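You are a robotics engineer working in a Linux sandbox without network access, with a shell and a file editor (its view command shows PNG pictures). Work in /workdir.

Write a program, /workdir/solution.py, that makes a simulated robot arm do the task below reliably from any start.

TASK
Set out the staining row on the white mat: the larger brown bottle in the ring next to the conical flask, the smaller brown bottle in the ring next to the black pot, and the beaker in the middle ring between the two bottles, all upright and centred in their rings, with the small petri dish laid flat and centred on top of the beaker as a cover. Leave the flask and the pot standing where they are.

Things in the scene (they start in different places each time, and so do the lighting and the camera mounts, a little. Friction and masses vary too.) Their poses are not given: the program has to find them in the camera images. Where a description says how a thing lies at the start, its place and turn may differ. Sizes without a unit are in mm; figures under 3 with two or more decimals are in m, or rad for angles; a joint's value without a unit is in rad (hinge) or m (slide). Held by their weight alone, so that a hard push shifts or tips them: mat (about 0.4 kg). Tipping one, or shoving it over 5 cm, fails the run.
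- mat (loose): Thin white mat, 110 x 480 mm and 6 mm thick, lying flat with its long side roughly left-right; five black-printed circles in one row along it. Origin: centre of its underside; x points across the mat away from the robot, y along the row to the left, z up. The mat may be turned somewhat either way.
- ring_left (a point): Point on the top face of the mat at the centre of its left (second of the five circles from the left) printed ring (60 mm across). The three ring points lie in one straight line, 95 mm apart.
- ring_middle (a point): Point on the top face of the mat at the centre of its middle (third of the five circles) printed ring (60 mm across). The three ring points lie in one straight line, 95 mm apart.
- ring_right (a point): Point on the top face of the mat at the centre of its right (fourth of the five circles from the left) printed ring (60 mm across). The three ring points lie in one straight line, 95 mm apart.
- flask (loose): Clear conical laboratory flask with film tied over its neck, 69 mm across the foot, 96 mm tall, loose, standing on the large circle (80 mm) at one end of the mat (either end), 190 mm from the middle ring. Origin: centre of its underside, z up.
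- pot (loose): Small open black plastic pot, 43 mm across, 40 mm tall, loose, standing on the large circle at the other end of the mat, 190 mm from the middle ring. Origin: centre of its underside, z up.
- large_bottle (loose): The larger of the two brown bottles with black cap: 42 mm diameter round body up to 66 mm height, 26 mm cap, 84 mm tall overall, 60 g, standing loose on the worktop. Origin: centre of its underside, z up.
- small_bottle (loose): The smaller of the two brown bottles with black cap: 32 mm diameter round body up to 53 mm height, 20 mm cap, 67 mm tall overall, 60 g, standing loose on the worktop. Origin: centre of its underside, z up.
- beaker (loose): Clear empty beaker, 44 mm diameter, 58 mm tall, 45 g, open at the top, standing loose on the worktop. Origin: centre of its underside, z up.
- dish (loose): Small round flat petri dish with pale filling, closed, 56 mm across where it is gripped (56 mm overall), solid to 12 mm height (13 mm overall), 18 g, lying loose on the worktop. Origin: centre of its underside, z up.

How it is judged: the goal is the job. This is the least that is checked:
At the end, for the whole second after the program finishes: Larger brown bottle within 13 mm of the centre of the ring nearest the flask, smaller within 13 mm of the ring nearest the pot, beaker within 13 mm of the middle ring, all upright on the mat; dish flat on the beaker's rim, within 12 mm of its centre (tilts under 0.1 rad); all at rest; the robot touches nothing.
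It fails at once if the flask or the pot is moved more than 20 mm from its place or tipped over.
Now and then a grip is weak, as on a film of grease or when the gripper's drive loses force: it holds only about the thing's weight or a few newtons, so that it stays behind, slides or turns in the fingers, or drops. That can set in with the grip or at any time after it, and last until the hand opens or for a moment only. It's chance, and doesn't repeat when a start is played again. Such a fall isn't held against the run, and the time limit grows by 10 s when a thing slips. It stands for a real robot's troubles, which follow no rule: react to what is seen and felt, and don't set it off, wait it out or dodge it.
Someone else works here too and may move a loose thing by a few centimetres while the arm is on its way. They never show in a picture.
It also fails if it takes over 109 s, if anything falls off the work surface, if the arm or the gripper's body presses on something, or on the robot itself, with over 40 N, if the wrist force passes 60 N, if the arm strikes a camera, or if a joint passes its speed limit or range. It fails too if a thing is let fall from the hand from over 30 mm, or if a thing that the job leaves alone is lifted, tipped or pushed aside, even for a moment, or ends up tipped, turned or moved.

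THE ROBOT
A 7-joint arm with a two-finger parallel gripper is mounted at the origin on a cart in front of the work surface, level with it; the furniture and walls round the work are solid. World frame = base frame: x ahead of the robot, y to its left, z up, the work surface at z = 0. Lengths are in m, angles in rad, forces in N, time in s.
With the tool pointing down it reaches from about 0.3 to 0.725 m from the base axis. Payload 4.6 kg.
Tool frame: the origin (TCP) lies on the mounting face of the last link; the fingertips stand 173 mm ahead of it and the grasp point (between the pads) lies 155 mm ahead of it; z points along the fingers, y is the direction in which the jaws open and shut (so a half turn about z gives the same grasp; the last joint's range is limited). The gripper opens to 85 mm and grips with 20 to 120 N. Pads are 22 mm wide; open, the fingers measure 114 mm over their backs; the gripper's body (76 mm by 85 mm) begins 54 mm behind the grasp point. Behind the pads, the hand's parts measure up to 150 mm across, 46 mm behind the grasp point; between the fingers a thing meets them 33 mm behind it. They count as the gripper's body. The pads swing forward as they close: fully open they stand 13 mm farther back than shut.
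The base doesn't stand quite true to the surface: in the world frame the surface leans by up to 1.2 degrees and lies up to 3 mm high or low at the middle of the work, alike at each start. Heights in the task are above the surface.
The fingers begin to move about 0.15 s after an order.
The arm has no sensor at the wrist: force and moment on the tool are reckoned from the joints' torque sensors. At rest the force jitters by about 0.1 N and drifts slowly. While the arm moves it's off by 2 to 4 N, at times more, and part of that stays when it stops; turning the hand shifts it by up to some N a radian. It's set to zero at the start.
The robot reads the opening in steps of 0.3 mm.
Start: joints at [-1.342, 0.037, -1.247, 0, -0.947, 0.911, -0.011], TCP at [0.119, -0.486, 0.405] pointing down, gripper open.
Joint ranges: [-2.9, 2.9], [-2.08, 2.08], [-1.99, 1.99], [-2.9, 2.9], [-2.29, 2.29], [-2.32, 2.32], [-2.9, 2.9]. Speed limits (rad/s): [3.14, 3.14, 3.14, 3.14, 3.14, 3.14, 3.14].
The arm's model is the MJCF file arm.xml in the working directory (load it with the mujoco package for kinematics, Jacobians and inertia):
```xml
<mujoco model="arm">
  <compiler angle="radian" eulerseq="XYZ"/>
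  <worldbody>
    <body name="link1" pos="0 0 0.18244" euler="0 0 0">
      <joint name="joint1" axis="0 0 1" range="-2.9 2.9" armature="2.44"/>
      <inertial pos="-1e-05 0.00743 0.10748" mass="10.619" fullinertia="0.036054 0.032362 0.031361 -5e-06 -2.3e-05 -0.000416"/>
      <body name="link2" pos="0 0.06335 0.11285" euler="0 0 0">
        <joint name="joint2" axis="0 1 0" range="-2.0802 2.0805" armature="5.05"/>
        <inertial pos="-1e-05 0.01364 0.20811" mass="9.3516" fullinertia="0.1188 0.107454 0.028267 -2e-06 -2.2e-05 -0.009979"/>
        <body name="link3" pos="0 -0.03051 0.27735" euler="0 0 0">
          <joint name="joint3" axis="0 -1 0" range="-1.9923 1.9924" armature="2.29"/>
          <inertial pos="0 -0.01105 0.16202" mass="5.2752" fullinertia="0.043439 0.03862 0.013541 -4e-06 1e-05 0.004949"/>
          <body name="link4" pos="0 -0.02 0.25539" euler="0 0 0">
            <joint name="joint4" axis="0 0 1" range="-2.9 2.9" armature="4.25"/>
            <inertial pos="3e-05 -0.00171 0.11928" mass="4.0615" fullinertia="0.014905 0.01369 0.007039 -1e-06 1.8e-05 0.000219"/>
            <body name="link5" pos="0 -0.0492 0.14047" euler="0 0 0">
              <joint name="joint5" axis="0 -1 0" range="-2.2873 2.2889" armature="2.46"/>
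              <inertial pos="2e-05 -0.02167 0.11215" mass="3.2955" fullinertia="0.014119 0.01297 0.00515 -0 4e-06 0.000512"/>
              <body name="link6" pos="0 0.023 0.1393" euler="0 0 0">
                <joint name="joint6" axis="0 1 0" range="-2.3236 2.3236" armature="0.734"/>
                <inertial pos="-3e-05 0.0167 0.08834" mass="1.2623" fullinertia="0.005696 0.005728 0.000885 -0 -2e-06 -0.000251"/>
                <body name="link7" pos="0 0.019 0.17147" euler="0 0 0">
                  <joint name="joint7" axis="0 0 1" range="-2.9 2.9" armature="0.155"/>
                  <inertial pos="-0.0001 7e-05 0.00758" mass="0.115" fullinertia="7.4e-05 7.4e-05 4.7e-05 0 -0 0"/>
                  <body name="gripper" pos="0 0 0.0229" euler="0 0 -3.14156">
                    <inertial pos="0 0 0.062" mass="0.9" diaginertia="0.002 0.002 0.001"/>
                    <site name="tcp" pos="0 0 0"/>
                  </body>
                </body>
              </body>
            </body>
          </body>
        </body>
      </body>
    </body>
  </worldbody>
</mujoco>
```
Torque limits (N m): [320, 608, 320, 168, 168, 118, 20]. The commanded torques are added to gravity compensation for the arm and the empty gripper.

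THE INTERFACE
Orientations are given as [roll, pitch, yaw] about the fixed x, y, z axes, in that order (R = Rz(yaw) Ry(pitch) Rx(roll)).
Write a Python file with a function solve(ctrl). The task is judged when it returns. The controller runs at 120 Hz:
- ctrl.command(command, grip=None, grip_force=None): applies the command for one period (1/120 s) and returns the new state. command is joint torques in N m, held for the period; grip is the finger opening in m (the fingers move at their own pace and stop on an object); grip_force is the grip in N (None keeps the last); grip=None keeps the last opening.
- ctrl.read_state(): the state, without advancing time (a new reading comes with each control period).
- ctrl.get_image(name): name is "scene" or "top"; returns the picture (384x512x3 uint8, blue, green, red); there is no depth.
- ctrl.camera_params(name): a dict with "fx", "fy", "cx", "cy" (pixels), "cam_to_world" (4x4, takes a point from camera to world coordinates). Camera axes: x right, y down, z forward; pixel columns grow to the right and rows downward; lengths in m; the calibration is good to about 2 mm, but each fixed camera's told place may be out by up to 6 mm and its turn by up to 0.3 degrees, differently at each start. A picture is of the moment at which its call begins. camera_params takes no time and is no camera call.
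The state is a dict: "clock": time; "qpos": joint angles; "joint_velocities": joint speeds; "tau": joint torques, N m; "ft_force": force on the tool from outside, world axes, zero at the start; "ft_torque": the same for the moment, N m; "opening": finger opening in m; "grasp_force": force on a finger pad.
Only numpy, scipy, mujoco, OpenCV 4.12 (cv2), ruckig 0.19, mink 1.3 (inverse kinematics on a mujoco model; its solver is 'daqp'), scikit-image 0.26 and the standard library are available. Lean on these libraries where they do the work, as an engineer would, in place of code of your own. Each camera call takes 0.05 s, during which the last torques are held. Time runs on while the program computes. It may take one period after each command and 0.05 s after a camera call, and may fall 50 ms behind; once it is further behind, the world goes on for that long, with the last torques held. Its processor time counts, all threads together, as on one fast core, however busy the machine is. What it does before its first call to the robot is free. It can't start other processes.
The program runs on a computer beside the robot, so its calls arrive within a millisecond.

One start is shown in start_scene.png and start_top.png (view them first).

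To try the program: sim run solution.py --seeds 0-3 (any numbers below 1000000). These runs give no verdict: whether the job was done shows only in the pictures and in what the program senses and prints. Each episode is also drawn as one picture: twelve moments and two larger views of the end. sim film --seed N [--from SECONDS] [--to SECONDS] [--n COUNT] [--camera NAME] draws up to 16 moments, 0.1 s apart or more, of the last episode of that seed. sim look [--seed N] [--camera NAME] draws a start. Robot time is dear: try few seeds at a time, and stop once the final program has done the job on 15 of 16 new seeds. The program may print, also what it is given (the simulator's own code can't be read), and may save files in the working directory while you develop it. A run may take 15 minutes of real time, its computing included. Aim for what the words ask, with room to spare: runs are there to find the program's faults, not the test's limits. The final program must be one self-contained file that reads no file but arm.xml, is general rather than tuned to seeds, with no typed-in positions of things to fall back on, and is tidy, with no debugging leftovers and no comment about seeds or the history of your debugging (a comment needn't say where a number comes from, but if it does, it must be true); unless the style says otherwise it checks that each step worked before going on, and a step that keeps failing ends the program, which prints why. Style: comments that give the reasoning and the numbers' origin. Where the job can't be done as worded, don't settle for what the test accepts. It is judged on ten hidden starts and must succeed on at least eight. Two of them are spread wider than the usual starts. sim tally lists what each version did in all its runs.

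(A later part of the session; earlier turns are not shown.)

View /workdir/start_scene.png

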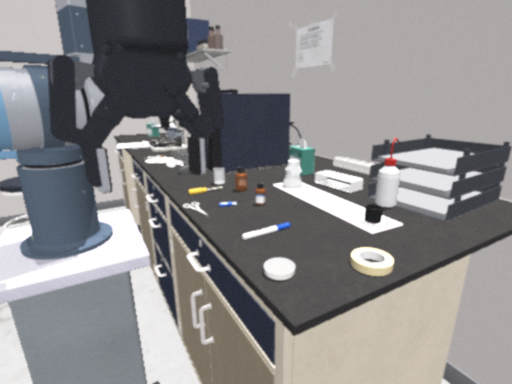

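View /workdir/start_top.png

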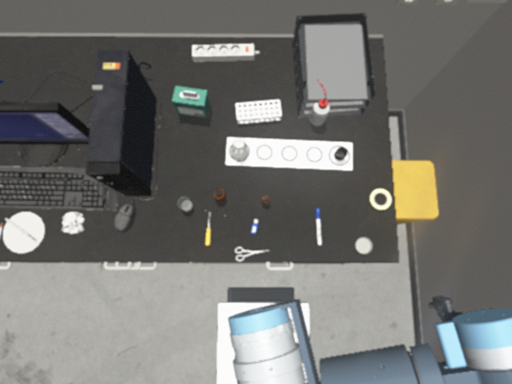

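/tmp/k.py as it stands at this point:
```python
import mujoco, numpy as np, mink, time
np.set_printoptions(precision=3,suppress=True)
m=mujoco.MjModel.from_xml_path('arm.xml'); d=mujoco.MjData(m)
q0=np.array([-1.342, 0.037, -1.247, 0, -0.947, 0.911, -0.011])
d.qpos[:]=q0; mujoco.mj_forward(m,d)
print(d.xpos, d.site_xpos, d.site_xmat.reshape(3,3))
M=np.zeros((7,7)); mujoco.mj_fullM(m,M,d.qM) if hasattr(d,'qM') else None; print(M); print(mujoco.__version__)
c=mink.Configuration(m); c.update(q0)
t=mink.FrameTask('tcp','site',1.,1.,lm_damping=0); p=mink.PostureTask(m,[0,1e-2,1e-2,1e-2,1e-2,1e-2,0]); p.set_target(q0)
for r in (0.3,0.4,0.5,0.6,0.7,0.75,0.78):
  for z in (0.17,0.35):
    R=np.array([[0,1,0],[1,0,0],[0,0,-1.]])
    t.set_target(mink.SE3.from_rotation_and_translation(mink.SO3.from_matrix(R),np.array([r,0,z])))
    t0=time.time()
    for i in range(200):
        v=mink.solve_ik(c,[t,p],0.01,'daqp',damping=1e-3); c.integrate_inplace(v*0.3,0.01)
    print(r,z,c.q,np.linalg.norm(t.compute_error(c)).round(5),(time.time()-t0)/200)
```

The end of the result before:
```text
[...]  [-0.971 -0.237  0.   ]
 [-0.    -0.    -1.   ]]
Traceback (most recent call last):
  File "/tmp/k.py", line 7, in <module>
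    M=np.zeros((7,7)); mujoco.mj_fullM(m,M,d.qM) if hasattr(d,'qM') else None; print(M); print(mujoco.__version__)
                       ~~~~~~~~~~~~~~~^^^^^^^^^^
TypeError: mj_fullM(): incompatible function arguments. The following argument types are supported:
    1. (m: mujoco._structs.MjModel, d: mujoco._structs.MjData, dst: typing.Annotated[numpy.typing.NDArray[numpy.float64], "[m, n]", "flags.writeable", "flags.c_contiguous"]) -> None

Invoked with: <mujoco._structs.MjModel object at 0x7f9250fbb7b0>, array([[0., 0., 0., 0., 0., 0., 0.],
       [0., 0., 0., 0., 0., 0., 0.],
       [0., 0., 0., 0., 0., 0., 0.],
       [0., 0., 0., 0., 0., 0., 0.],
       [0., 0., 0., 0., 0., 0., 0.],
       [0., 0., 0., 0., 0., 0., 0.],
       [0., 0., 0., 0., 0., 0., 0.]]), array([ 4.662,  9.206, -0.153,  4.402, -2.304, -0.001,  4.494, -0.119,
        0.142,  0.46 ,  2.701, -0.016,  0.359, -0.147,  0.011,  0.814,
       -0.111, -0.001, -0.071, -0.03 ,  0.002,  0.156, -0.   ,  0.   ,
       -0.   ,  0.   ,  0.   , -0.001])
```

```bash
cd /workdir; sed -i 's/mujoco.mj_fullM(m,M,d.qM)/mujoco.mj_fullM(m,d,M)/' /tmp/k.py; python3 /tmp/k.py | tail -24
cat > /tmp/rect.py <<'E'
import cv2,numpy as np,pickle
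def rect(img,p,x0=0.25,x1=0.9,y0=-0.5,y1=0.6,res=0.002):
    T=np.linalg.inv(p['cam_to_world'])
    X,Y=np.meshgrid(np.arange(x1,x0,-res),np.arange(y1,y0,-res),indexing='ij')
    P=np.stack([X,Y,0*X],-1)@T[:3,:3].T+T[:3,3]
    u=p['fx']*P[...,0]/P[...,2]+p['cx']; v=p['fy']*P[...,1]/P[...,2]+p['cy']
    return cv2.remap(img,u.astype('f4'),v.astype('f4'),cv2.INTER_CUBIC)
if __name__=='__main__':
  for k,rg in enumerate((range(0,15),range(15,30))):
    ims=[]
    for s in rg:
        d=pickle.load(open(f'data/s{s}.pkl','rb'))
        i=rect(d['top'][0],d['top_p']); cv2.putText(i,str(s),(5,20),0,0.7,(0,255,255),2)
        for x in np.arange(0.3,0.9,0.1): cv2.line(i,(0,int((0.9-x)/.002)),(8,int((0.9-x)/.002)),(0,0,255))
        for y in np.arange(-0.4,0.6,0.1): cv2.line(i,(int((0.6-y)/.002),315),(int((0.6-y)/.002),325),(0,0,255))
        ims.append(i); print(s,d['top_p']['cam_to_world'][:3,3].round(3),round(d['top_p']['fx']),d['scene_p']['cam_to_world'][:3,3].round(3),round(d['scene_p']['fx']))
    cv2.imwrite(f'/tmp/r{k}.png',np.vstack([np.hstack(ims[i:i+3]) for i in range(0,15,3)]))
E
python3 /tmp/rect.py
```

View /tmp/r0.png

View /tmp/r1.png

```text
 [-0.971 -0.237  0.   ]
 [-0.    -0.    -1.   ]]
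[[ 4.662 -0.153 -0.001  0.46   0.011  0.002 -0.001]
 [-0.153  9.206 -2.304  0.142 -0.147 -0.03   0.   ]
 [-0.001 -2.304  4.402 -0.119  0.359 -0.071  0.   ]
 [ 0.46   0.142 -0.119  4.494 -0.016 -0.001 -0.   ]
 [ 0.011 -0.147  0.359 -0.016  2.701 -0.111  0.   ]
 [ 0.002 -0.03  -0.071 -0.001 -0.111  0.814 -0.   ]
 [-0.001  0.     0.    -0.     0.    -0.     0.156]]
3.10.0
0.3 0.17 [-0.019 -0.271 -1.992 -0.    -1.535 -0.113 -1.59 ] 0.00137 0.0006406128406524659
0.3 0.35 [-0.019 -0.594 -1.825 -0.    -1.278  0.633 -1.59 ] 0.00045 0.0003927922248840332
0.4 0.17 [-0.014 -0.17  -1.939 -0.    -0.934  0.438 -1.585] 0.00035 0.00045019745826721194
0.4 0.35 [-0.014 -0.279 -1.624 -0.    -1.088  0.708 -1.585] 0.00026 0.0006294512748718262
0.5 0.17 [-0.011  0.15  -1.64   0.    -0.805  0.546 -1.582] 0.00017 0.00041899800300598144
0.5 0.35 [-0.011  0.033 -1.366  0.    -0.933  0.811 -1.582] 6e-05 0.00035425782203674317
0.6 0.17 [-0.009  0.456 -1.298  0.    -0.699  0.688 -1.58 ] 0.00014 0.0003871166706085205
0.6 0.35 [-0.009  0.351 -1.047  0.    -0.779  0.964 -1.58 ] 0.00022 0.00037465333938598635
0.7 0.17 [-0.008  0.786 -0.887  0.    -0.565  0.903 -1.579] 0.00052 0.0004592800140380859
0.7 0.35 [-0.008  0.714 -0.638  0.    -0.562  1.227 -1.579] 0.00088 0.00060302734375
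0.75 0.17 [-0.008  0.985 -0.63   0.    -0.455  1.072 -1.578] 0.00102 0.0005293941497802735
0.75 0.35 [-0.008  0.958 -0.35   0.    -0.361  1.472 -1.578] 0.00217 0.0005448639392852783
0.78 0.17 [-0.007  1.135 -0.436  0.    -0.35   1.22  -1.578] 0.00179 0.0005964982509613037
0.78 0.35 [-0.007  1.17  -0.105  0.    -0.129  1.736 -1.578] 0.00873 0.0005206656455993652
0 [0.255 0.021 1.325] 366 [ 0.087 -0.782  0.279] 302
1 [0.254 0.011 1.32 ] 366 [ 0.103 -0.764  0.282] 302
2 [0.24  0.003 1.349] 366 [ 0.082 -0.782  0.287] 302
3 [0.256 0.002 1.344] 366 [ 0.092 -0.771  0.292] 302
4 [0.257 0.009 1.317] 366 [ 0.098 -0.76   0.304] 302
5 [0.231 0.009 1.346] 366 [ 0.094 -0.754  0.28 ] 302
6 [ 0.238 -0.01   1.347] 366 [ 0.105 -0.754  0.305] 302
7 [0.256 0.02  1.317] 366 [ 0.073 -0.775  0.276] 302
8 [0.23  0.015 1.338] 366 [ 0.072 -0.763  0.299] 302
9 [0.228 0.004 1.344] 366 [ 0.084 -0.75   0.28 ] 302
10 [0.243 0.005 1.35 ] 366 [ 0.074 -0.761  0.278] 302
11 [0.232 0.008 1.318] 366 [ 0.074 -0.758  0.3  ] 302
12 [2.350e-01 1.000e-03 1.349e+00] 366 [ 0.103 -0.767  0.295] 302
13 [ 0.255 -0.005  1.327] 366 [ 0.091 -0.764  0.281] 302
14 [0.231 0.005 1.318] 366 [ 0.093 -0.766  0.278] 302
15 [ 0.235 -0.007  1.317] 366 [ 0.069 -0.769  0.276] 302
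16 [0.228 0.004 1.349] 366 [ 0.083 -0.787  0.296] 302
17 [0.252 0.017 1.316] 366 [ 0.095 -0.775  0.283] 302
18 [ 0.225 -0.003  1.342] 366 [ 0.094 -0.77   0.299] 302
19 [ 0.236 -0.     1.346] 366 [ 0.091 -0.787  0.295] 302
20 [0.261 0.015 1.344] 366 [ 0.076 -0.775  0.277] 302
21 [ 0.253 -0.002  1.354] 366 [ 0.083 -0.771  0.314] 302
22 [2.570e-01 1.000e-03 1.354e+00] 366 [ 0.068 -0.757  0.287] 302
23 [0.238 0.009 1.347] 366 [ 0.083 -0.787  0.285] 302
24 [0.253 0.009 1.326] 366 [ 0.086 -0.763  0.276] 302
25 [0.236 0.02  1.341] 366 [ 0.079 -0.783  0.274] 302
26 [ 0.233 -0.013  1.339] 366 [ 0.074 -0.751  0.278] 302
27 [0.243 0.006 1.355] 366 [ 0.098 -0.748  0.292] 302
28 [0.226 0.006 1.322] 366 [ 0.084 -0.762  0.307] 302
29 [0.254 0.004 1.334] 366 [ 0.108 -0.772  0.315] 302
```

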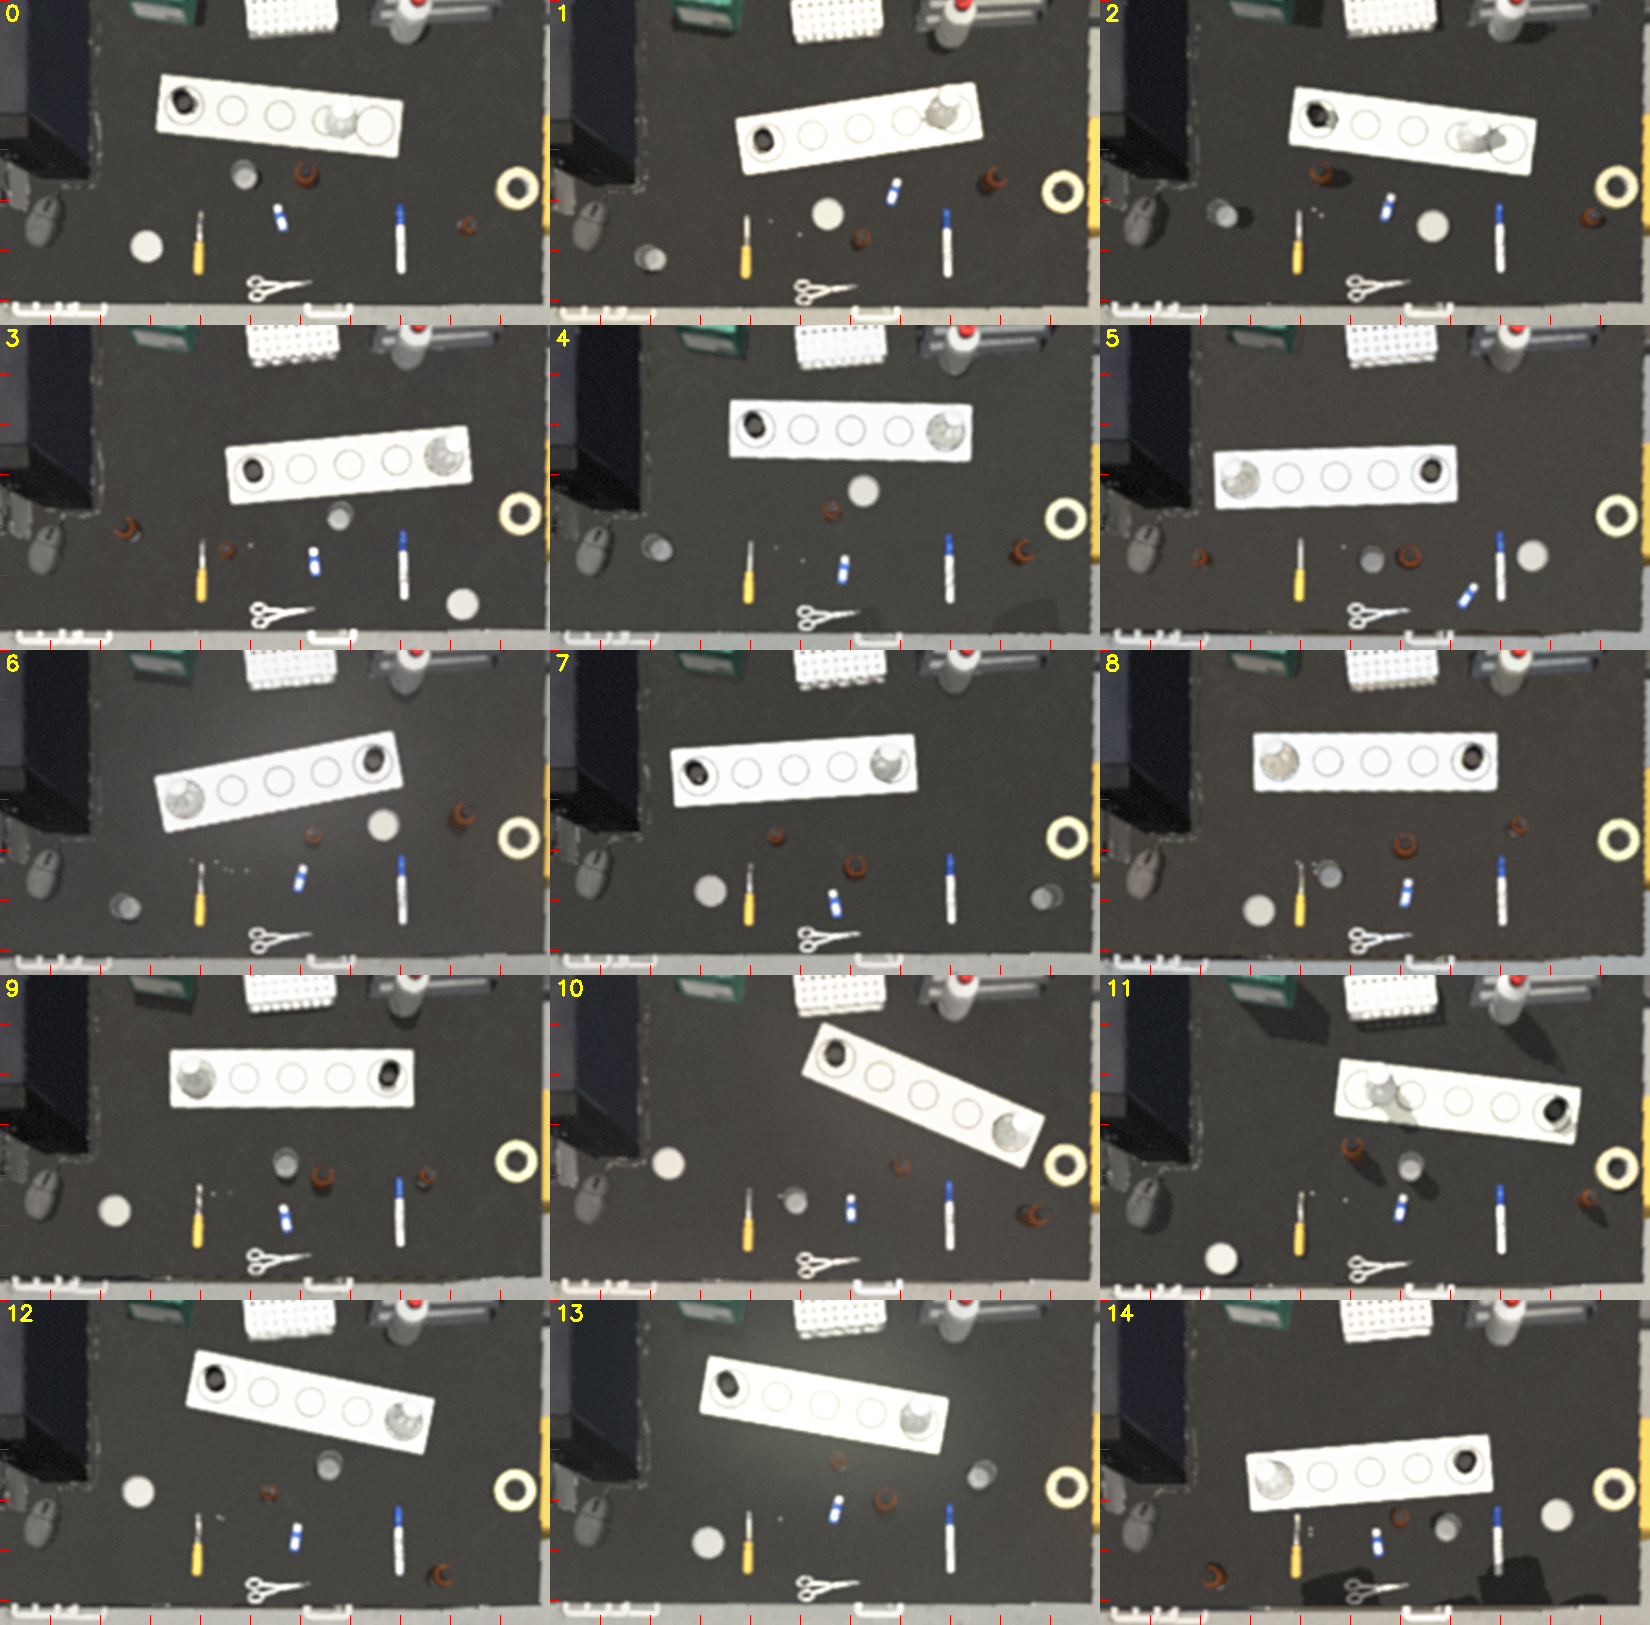

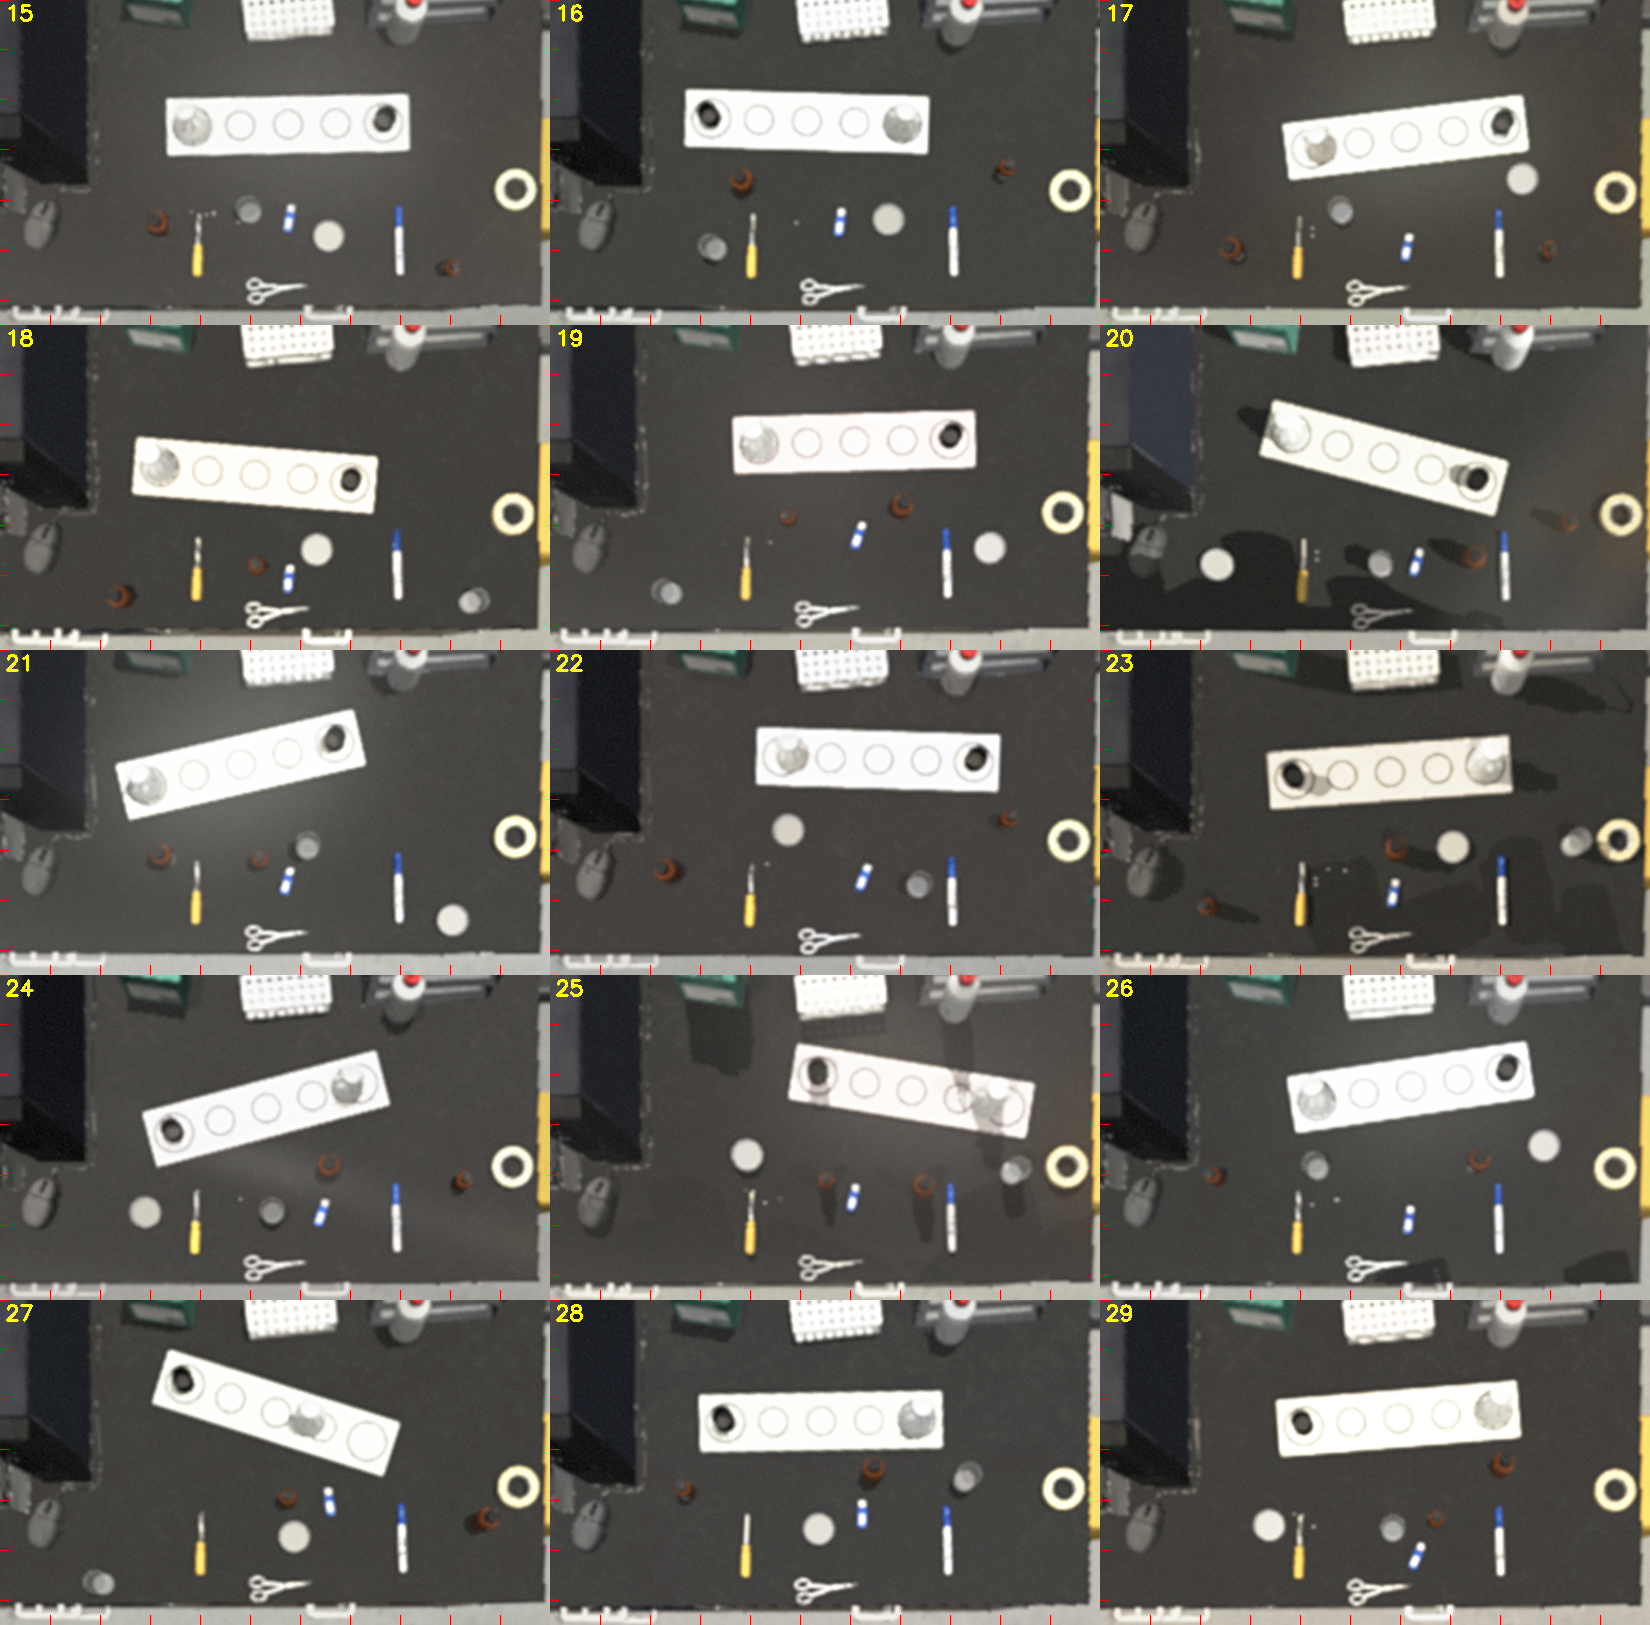

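```bash
cd /workdir; cat > armlib.py <<'E'
import numpy as np, mujoco, mink
from ruckig import InputParameter, Ruckig, Trajectory
from scipy.spatial.transform import Rotation
DT=1/120
class Arm:
    def __init__(s,ctrl):
        s.ctrl=ctrl
        s.model=mujoco.MjModel.from_xml_path('arm.xml'); s.model.opt.gravity[:]=0
        s.data=mujoco.MjData(s.model); s.cfg=mink.Configuration(s.model)
        s.task=mink.FrameTask('tcp','site',1.,1.)
        s.post=mink.PostureTask(s.model,[0,2e-3,2e-3,2e-2,2e-3,2e-3,0])
        s.M=np.zeros((7,7))
        s.st=ctrl.read_state(); s.q=s.st['qpos'].copy(); s.v=np.zeros(7)
        s.post.set_target(s.q); s.cfg.update(s.q); s.I=np.zeros(7)
        s.p,s.yaw=s.fk(s.q); s.log=[]; s.grip=None; s.force=None
        s.w=28.
    def fk(s,q):
        s.data.qpos[:]=q; mujoco.mj_kinematics(s.model,s.data)
        R=s.data.site_xmat[0].reshape(3,3)
        return s.data.site_xpos[0]+0.155*R[:,2], np.arctan2(R[1,1],R[0,1])
    def step(s,p=None,yaw=None):
        if p is not None:
            s.p=np.array(p); s.yaw=yaw
            y=np.array([np.cos(yaw),np.sin(yaw),0]); z=np.array([0,0,-1.])
            R=np.c_[np.cross(y,z),y,z]
            s.task.set_target(mink.SE3.from_rotation_and_translation(mink.SO3.from_matrix(R),s.p-0.155*z))
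            s.cfg.integrate_inplace(mink.solve_ik(s.cfg,[s.task,s.post],DT,'daqp',damping=1e-4),DT)
        qn=s.cfg.q.copy(); vn=(qn-s.q)/DT; a=(vn-s.v)/DT
        e=s.q-s.st['qpos']; ed=(vn+s.v)/2-s.st['joint_velocities']
        s.I=np.clip(s.I+e*DT,-.001,.001)
        s.data.qpos[:]=s.st['qpos']; s.data.qvel[:]=vn; mujoco.mj_forward(s.model,s.data); mujoco.mj_fullM(s.model,s.data,s.M)
        tau=s.M@(np.clip(a,-15,15)+s.w**2*e+2*.9*s.w*ed+s.w**2*6*s.I)+s.data.qfrc_bias
        s.log.append(np.r_[s.st['clock'],e,vn,tau,s.st['ft_force'],s.st['opening'],s.st['grasp_force'],s.fk(s.st['qpos'])[0],s.fk(s.q)[0],s.st['ft_torque']])
        s.q,s.v=qn,vn
        s.st=s.ctrl.command(tau,s.grip,s.force)
    def wait(s,t):
        for _ in range(int(t/DT)): s.step()
    def move(s,p,yaw=None,v=.4,a=1.2,stop=None):
        yaw=s.yaw if yaw is None else yaw
        p0,y0=s.p.copy(),s.yaw; L=max(np.linalg.norm(p-p0),abs(yaw-y0)*.25,1e-5)
        i=InputParameter(1); i.current_position=[0]; i.target_position=[L]; i.max_velocity=[v]; i.max_acceleration=[a]; i.max_jerk=[a*8]
        tr=Trajectory(1); Ruckig(1).calculate(i,tr)
        for t in np.arange(DT,tr.duration+DT,DT):
            u=tr.at_time(min(t,tr.duration))[0][0]/L
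            s.step(p0+(p-p0)*u,y0+(yaw-y0)*u)
            if stop and stop(): return True
E
cat > probe1.py <<'E'
import sys; sys.path.insert(0,'/workdir')
import numpy as np, pickle
from armlib import *
def solve(ctrl):
    A=Arm(ctrl); ims=[]
    def snap(l):
        A.wait(.2); ims.append((l,A.st['clock'],A.st['qpos'],ctrl.get_image('top'),ctrl.get_image('scene'))); A.st=ctrl.read_state()
    print(A.p,A.yaw); snap('start')
    A.move(np.array([.25,-.30,.22]),-np.pi); snap('park')
    A.grip=0.0
    for xy in [(.36,-.3),(.55,-.33),(.45,-.12),(.36,.12),(.45,.30),(.76,0.15)][:]:
        if xy[0]>.7: xy=(.72,.02)
        A.move(np.r_[xy,.15],-np.pi); snap('hover')
        A.move(np.r_[xy,.045]); A.wait(.1)
        f=[]
        def stop():
            f.append(A.st['ft_force'][2])
            return len(f)>40 and f[-1]-np.mean(f[-40:-15])>4
        hit=A.move(np.r_[xy,0.0],v=.02,stop=stop)
        print(xy,hit,A.fk(A.st['qpos'])[0],np.round(f[-8:],1),A.st['opening']); snap('touch')
        A.move(np.r_[xy,.15])
    A.grip=.085; A.move(np.array([.25,-.30,.22]),-np.pi); snap('park')
    pickle.dump(dict(ims=ims,log=np.array(A.log),tp=ctrl.camera_params('top'),sp=ctrl.camera_params('scene')),open('data/probe1.pkl','wb'))
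E
sed -i 's/for xy in .*/for xy in [(.36,-.3),(.58,-.33),(.37,-.13),(.36,.13),(.50,.30),(.76,0.15)]:/; s/xy=(.72,.02)/xy=(.60,.25)/' probe1.py
time sim run probe1.py --seeds 27
```

```text
seed 27: ran (33.42 s)
  peaks (forces smoothed over 0.04 s; joint_speed as a share of its limit): {'wrist_N': 10.88, 'joint_speed': 0.42}; upsets: ['large_bottle was moved 32 mm at 1.8 s']
  printed:
    [ 0.11873261 -0.48551077  0.24942178] -2.901805012137624
    (0.36, -0.3) True [ 0.36003077 -0.30000041  0.01293913] [ 2.2  2.2  2.3  2.1  2.   2.1  2.4 16.1] 0.0
    (0.58, -0.33) True [ 0.58001211 -0.32998581  0.01493343] [1.3 1.1 0.5 0.4 0.2 0.4 0.3 9.9] 0.0
    (0.37, -0.13) True [ 0.37004588 -0.12999505  0.01462661] [-0.2  0.2  0.3  0.6  0.6  0.4  2.8 24.3] 0.0
    (0.36, 0.13) True [0.36002755 0.1300105  0.0171039 ] [1.3 1.2 1.3 1.1 1.  0.9 1.  8.9] 0.0
    (0.5, 0.3) True [0.49999291 0.30005944 0.02012056] [ 1.3  1.5  1.5  1.6  1.5  1.2  2.8 22.5] 0.0
    (0.6, 0.25) True [0.60002098 0.24996181 0.0207544 ] [1.2 1.1 1.1 1.3 1.3 1.2 0.9 5.1] 0.0
seed 27 drawn, picture: /workdir/pics/film_32_27.png
1 run

real	1m43.891s
user	0m0.057s
sys	0m0.025s
```

View /workdir/pics/film_32_27.png

```bash
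cd /workdir; python3 -c "import matplotlib" ; cat > /tmp/v.py <<'E'
import pickle,cv2,numpy as np
np.set_printoptions(precision=4,suppress=True,linewidth=150)
d=pickle.load(open('data/probe1.pkl','rb')); L=d['log']
ims=d['ims']
sel=[0,1,2,4,6,8,10,14]
cv2.imwrite('/tmp/a.png',np.vstack([np.hstack([ims[i][3],ims[i][4],ims[j][3],ims[j][4]]) for i,j in zip(sel[::2],sel[1::2])]))
err=np.linalg.norm(L[:,27:30]-L[:,30:33],axis=1)
print('max err',err.max(),np.percentile(err,[50,90,99]), np.abs(L[:,1:8]).max(0))
print(np.diff(L[:,0]).max())
for k in range(20,330,10): print(L[k,0].round(2),L[k,1:8]*1000,L[k,22:25].round(1),L[k,25:27])
for j in range(7):
    v=L[:,8+j]; m=(np.abs(v)>.02)&(np.abs(v)<.1)
    if m.any(): print(j,np.median(L[m,15+j]*np.sign(v[m])))
P=np.array([[.36,-.3,12.94],[.58,-.33,14.93],[.37,-.13,14.63],[.36,.13,17.1],[.5,.3,20.12],[.6,.25,20.75]])
A=np.c_[np.ones(6),P[:,0]-.5,P[:,1]]; c=np.linalg.lstsq(A,P[:,2],rcond=None)[0]; print(c,A@c-P[:,2])
E
python3 /tmp/v.py
```

View /tmp/a.png

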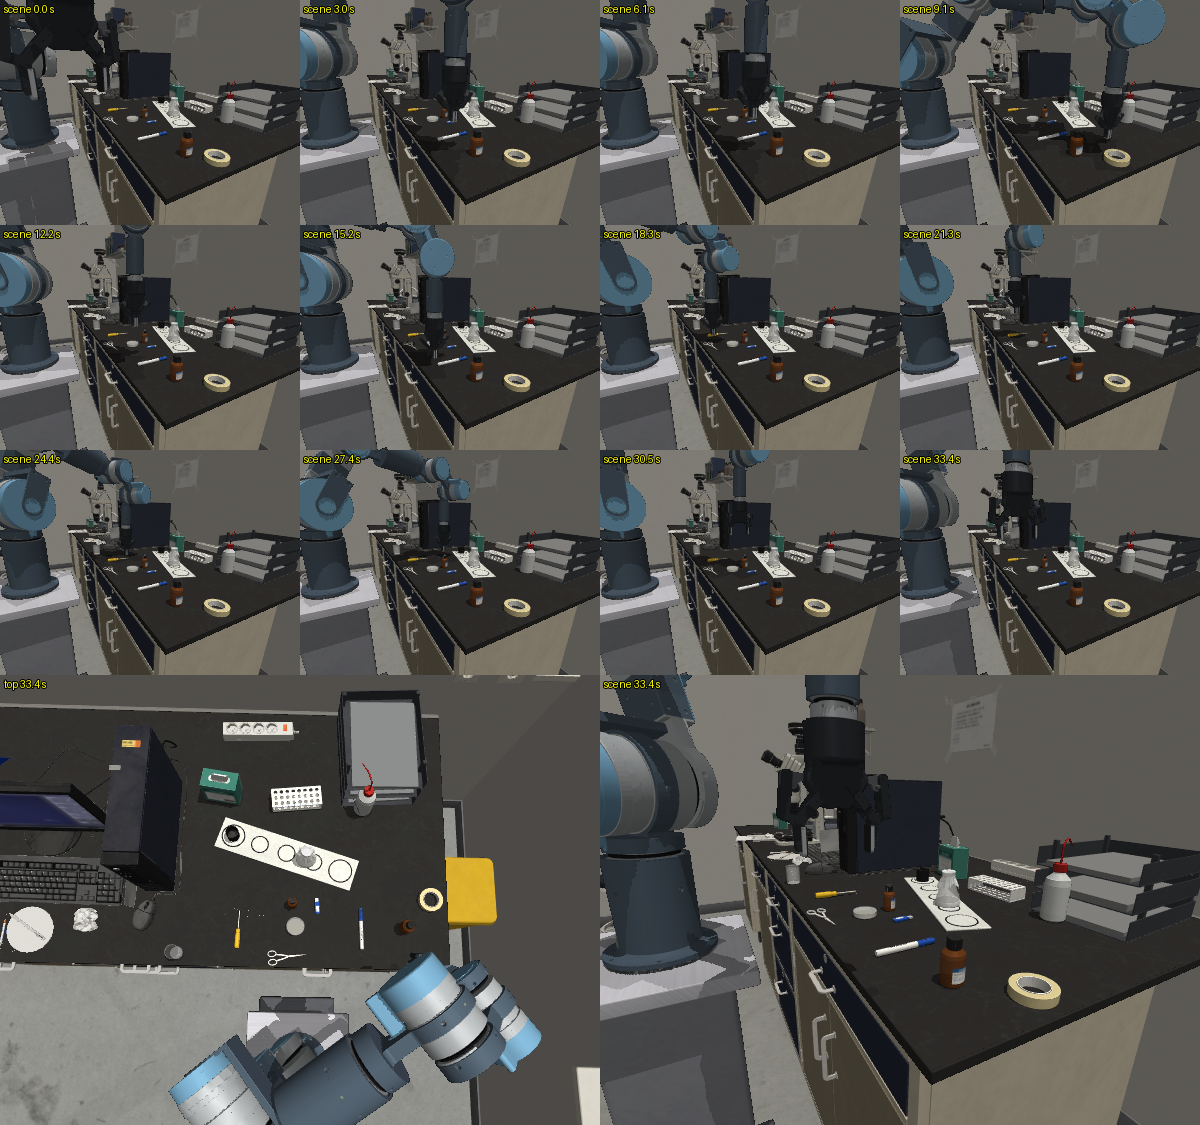

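```text
max err 0.0014349037673036778 [0.0001 0.0007 0.0013] [0.0015 0.0018 0.0026 0.0002 0.0015 0.0041 0.0028]
0.1084000000000005
0.17 [ 0.0038 -0.0019  0.004  -0.0038 -0.      0.003   0.007 ] [0. 0. 0.] [0.0854 0.    ]
0.35 [ 0.257  -0.2647 -0.3688 -0.0415 -0.1951 -0.4004  0.4957] [-0.2 -1.9 -0.8] [0.0854 0.    ]
0.43 [ 0.702  -0.9268 -1.4329 -0.0246 -0.6606 -1.9077  1.5325] [-1.4 -1.5  0. ] [0.0854 0.    ]
0.52 [ 0.5123 -0.7206 -1.154  -0.0298 -0.4696 -1.666   1.1468] [-1.8 -1.4  0.4] [0.0854 0.    ]
0.6 [ 0.3346 -0.4224 -0.6854 -0.0258 -0.2508 -0.9873  0.7013] [-1.6 -1.7  0.4] [0.0854 0.    ]
0.68 [ 0.2203 -0.2143 -0.3687 -0.0313 -0.0959 -0.5019  0.4166] [-1.3 -1.   0.5] [0.0854 0.    ]
0.77 [ 0.1999 -0.1105 -0.1909 -0.0474 -0.0546 -0.2256  0.2558] [-0.9 -0.7  0.1] [0.0854 0.    ]
0.85 [ 0.2695 -0.0713 -0.0913 -0.0394 -0.0534 -0.0726  0.2553] [-1.1 -0.9 -1.1] [0.0854 0.    ]
0.93 [ 0.1965 -0.0019  0.0546 -0.0554 -0.0105  0.0223  0.1198] [-1.8  0.4  0.4] [0.0854 0.    ]
1.02 [ 0.1103  0.065   0.1244 -0.0721  0.0047  0.1029 -0.0251] [0.3 0.5 0.1] [0.0854 0.    ]
1.1 [ 0.0699  0.0693  0.1714 -0.0763  0.0256  0.1322 -0.0761] [ 0.1  0.4 -0.7] [0.0854 0.    ]
1.18 [-0.0554  0.1117  0.1785 -0.0679  0.0265  0.1362 -0.2106] [-1.1 -0.1 -0.9] [0.0854 0.    ]
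1.27 [-0.1341  0.1277  0.1666 -0.0588  0.0315  0.1314 -0.2434] [-1.   1.3  0.4] [0.0854 0.    ]
1.35 [-0.1872  0.0975  0.131  -0.0424  0.0542  0.1207 -0.223 ] [-1.4  1.1  0.8] [0.0854 0.    ]
1.43 [-0.2305  0.0995  0.1442 -0.0409  0.0537  0.1215 -0.2332] [-1.4  1.   0.8] [0.0854 0.    ]
1.52 [-0.2258  0.107   0.1362 -0.0396  0.051   0.1177 -0.2414] [-1.4  1.1  0.9] [0.0854 0.    ]
1.7 [-0.0151  0.6774  0.225  -0.0288  0.5946  0.1122 -0.0627] [-2.   0.8  1.2] [0.0854 0.    ]
1.78 [ 0.1855  1.2453  0.3693 -0.0192  1.3654  0.1758  0.0615] [-2.1  1.4  0.5] [0.0854 0.    ]
1.87 [ 0.1438  0.8891  0.611  -0.0127  0.9153  0.1286  0.0958] [-1.  -0.4  1.4] [0.0756 0.    ]
1.95 [ 0.1267  0.8201  2.1227 -0.0391  0.2586  0.2174  0.1022] [-1.6 -0.2  0.9] [0.0638 0.    ]
2.03 [ 0.1015  0.5888  1.8883 -0.0452 -0.0165  0.1795  0.099 ] [-2.2  0.   1.1] [0.0515 0.    ]
2.12 [ 0.0418  0.3483  1.0515 -0.0632 -0.0493  0.0843  0.068 ] [-0.6 -0.2 -0.1] [0.0387 0.    ]
2.2 [-0.0341  0.199   0.4534 -0.0634 -0.0168  0.0478 -0.003 ] [-0.6  0.3  0.3] [0.0256 0.    ]
2.28 [-0.1     0.0828  0.1234 -0.078  -0.0128  0.0439 -0.0527] [-0.8  0.9 -0.8] [0.0123 0.    ]
2.37 [-0.1249  0.0116 -0.0236 -0.0558 -0.0102  0.0236 -0.0894] [-2.8  0.6  0.5] [0.0005 0.    ]
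2.45 [-0.1029 -0.0692 -0.1131 -0.0493 -0.0239  0.0451 -0.0728] [-3.7  0.9  0.7] [0. 0.]
2.53 [-0.1003 -0.1479 -0.1353 -0.0465 -0.0691  0.0487 -0.0842] [-3.6  0.9  0.9] [0. 0.]
2.62 [-0.0911 -0.1461 -0.1176 -0.0516 -0.0665  0.0409 -0.086 ] [-3.5  0.9  0.9] [0. 0.]
2.8 [-0.1016 -0.2634 -0.9703  0.0755  0.09   -0.1547 -0.0845] [-3.1  0.8  1.5] [0. 0.]
2.88 [-0.1055 -0.4837 -2.1187  0.0786  0.3009 -0.3721 -0.0877] [-1.6 -0.3  2.8] [0. 0.]
2.97 [-0.1058 -0.3339 -1.4613  0.0781  0.2209 -0.3355 -0.0809] [ 0.1 -1.   1.4] [0. 0.]
0 6.137410423751631
1 5.004217321448636
2 4.259925769798782
4 1.9118846377759438
5 1.448054122567323
6 0.2217100510147294
[17.2733 10.4346  9.6248] [-0.015   0.0019  0.0356 -0.0363  0.0408 -0.027 ]
Traceback (most recent call last):
  File "<string>", line 1, in <module>
    import matplotlib
ModuleNotFoundError: No module named 'matplotlib'
```

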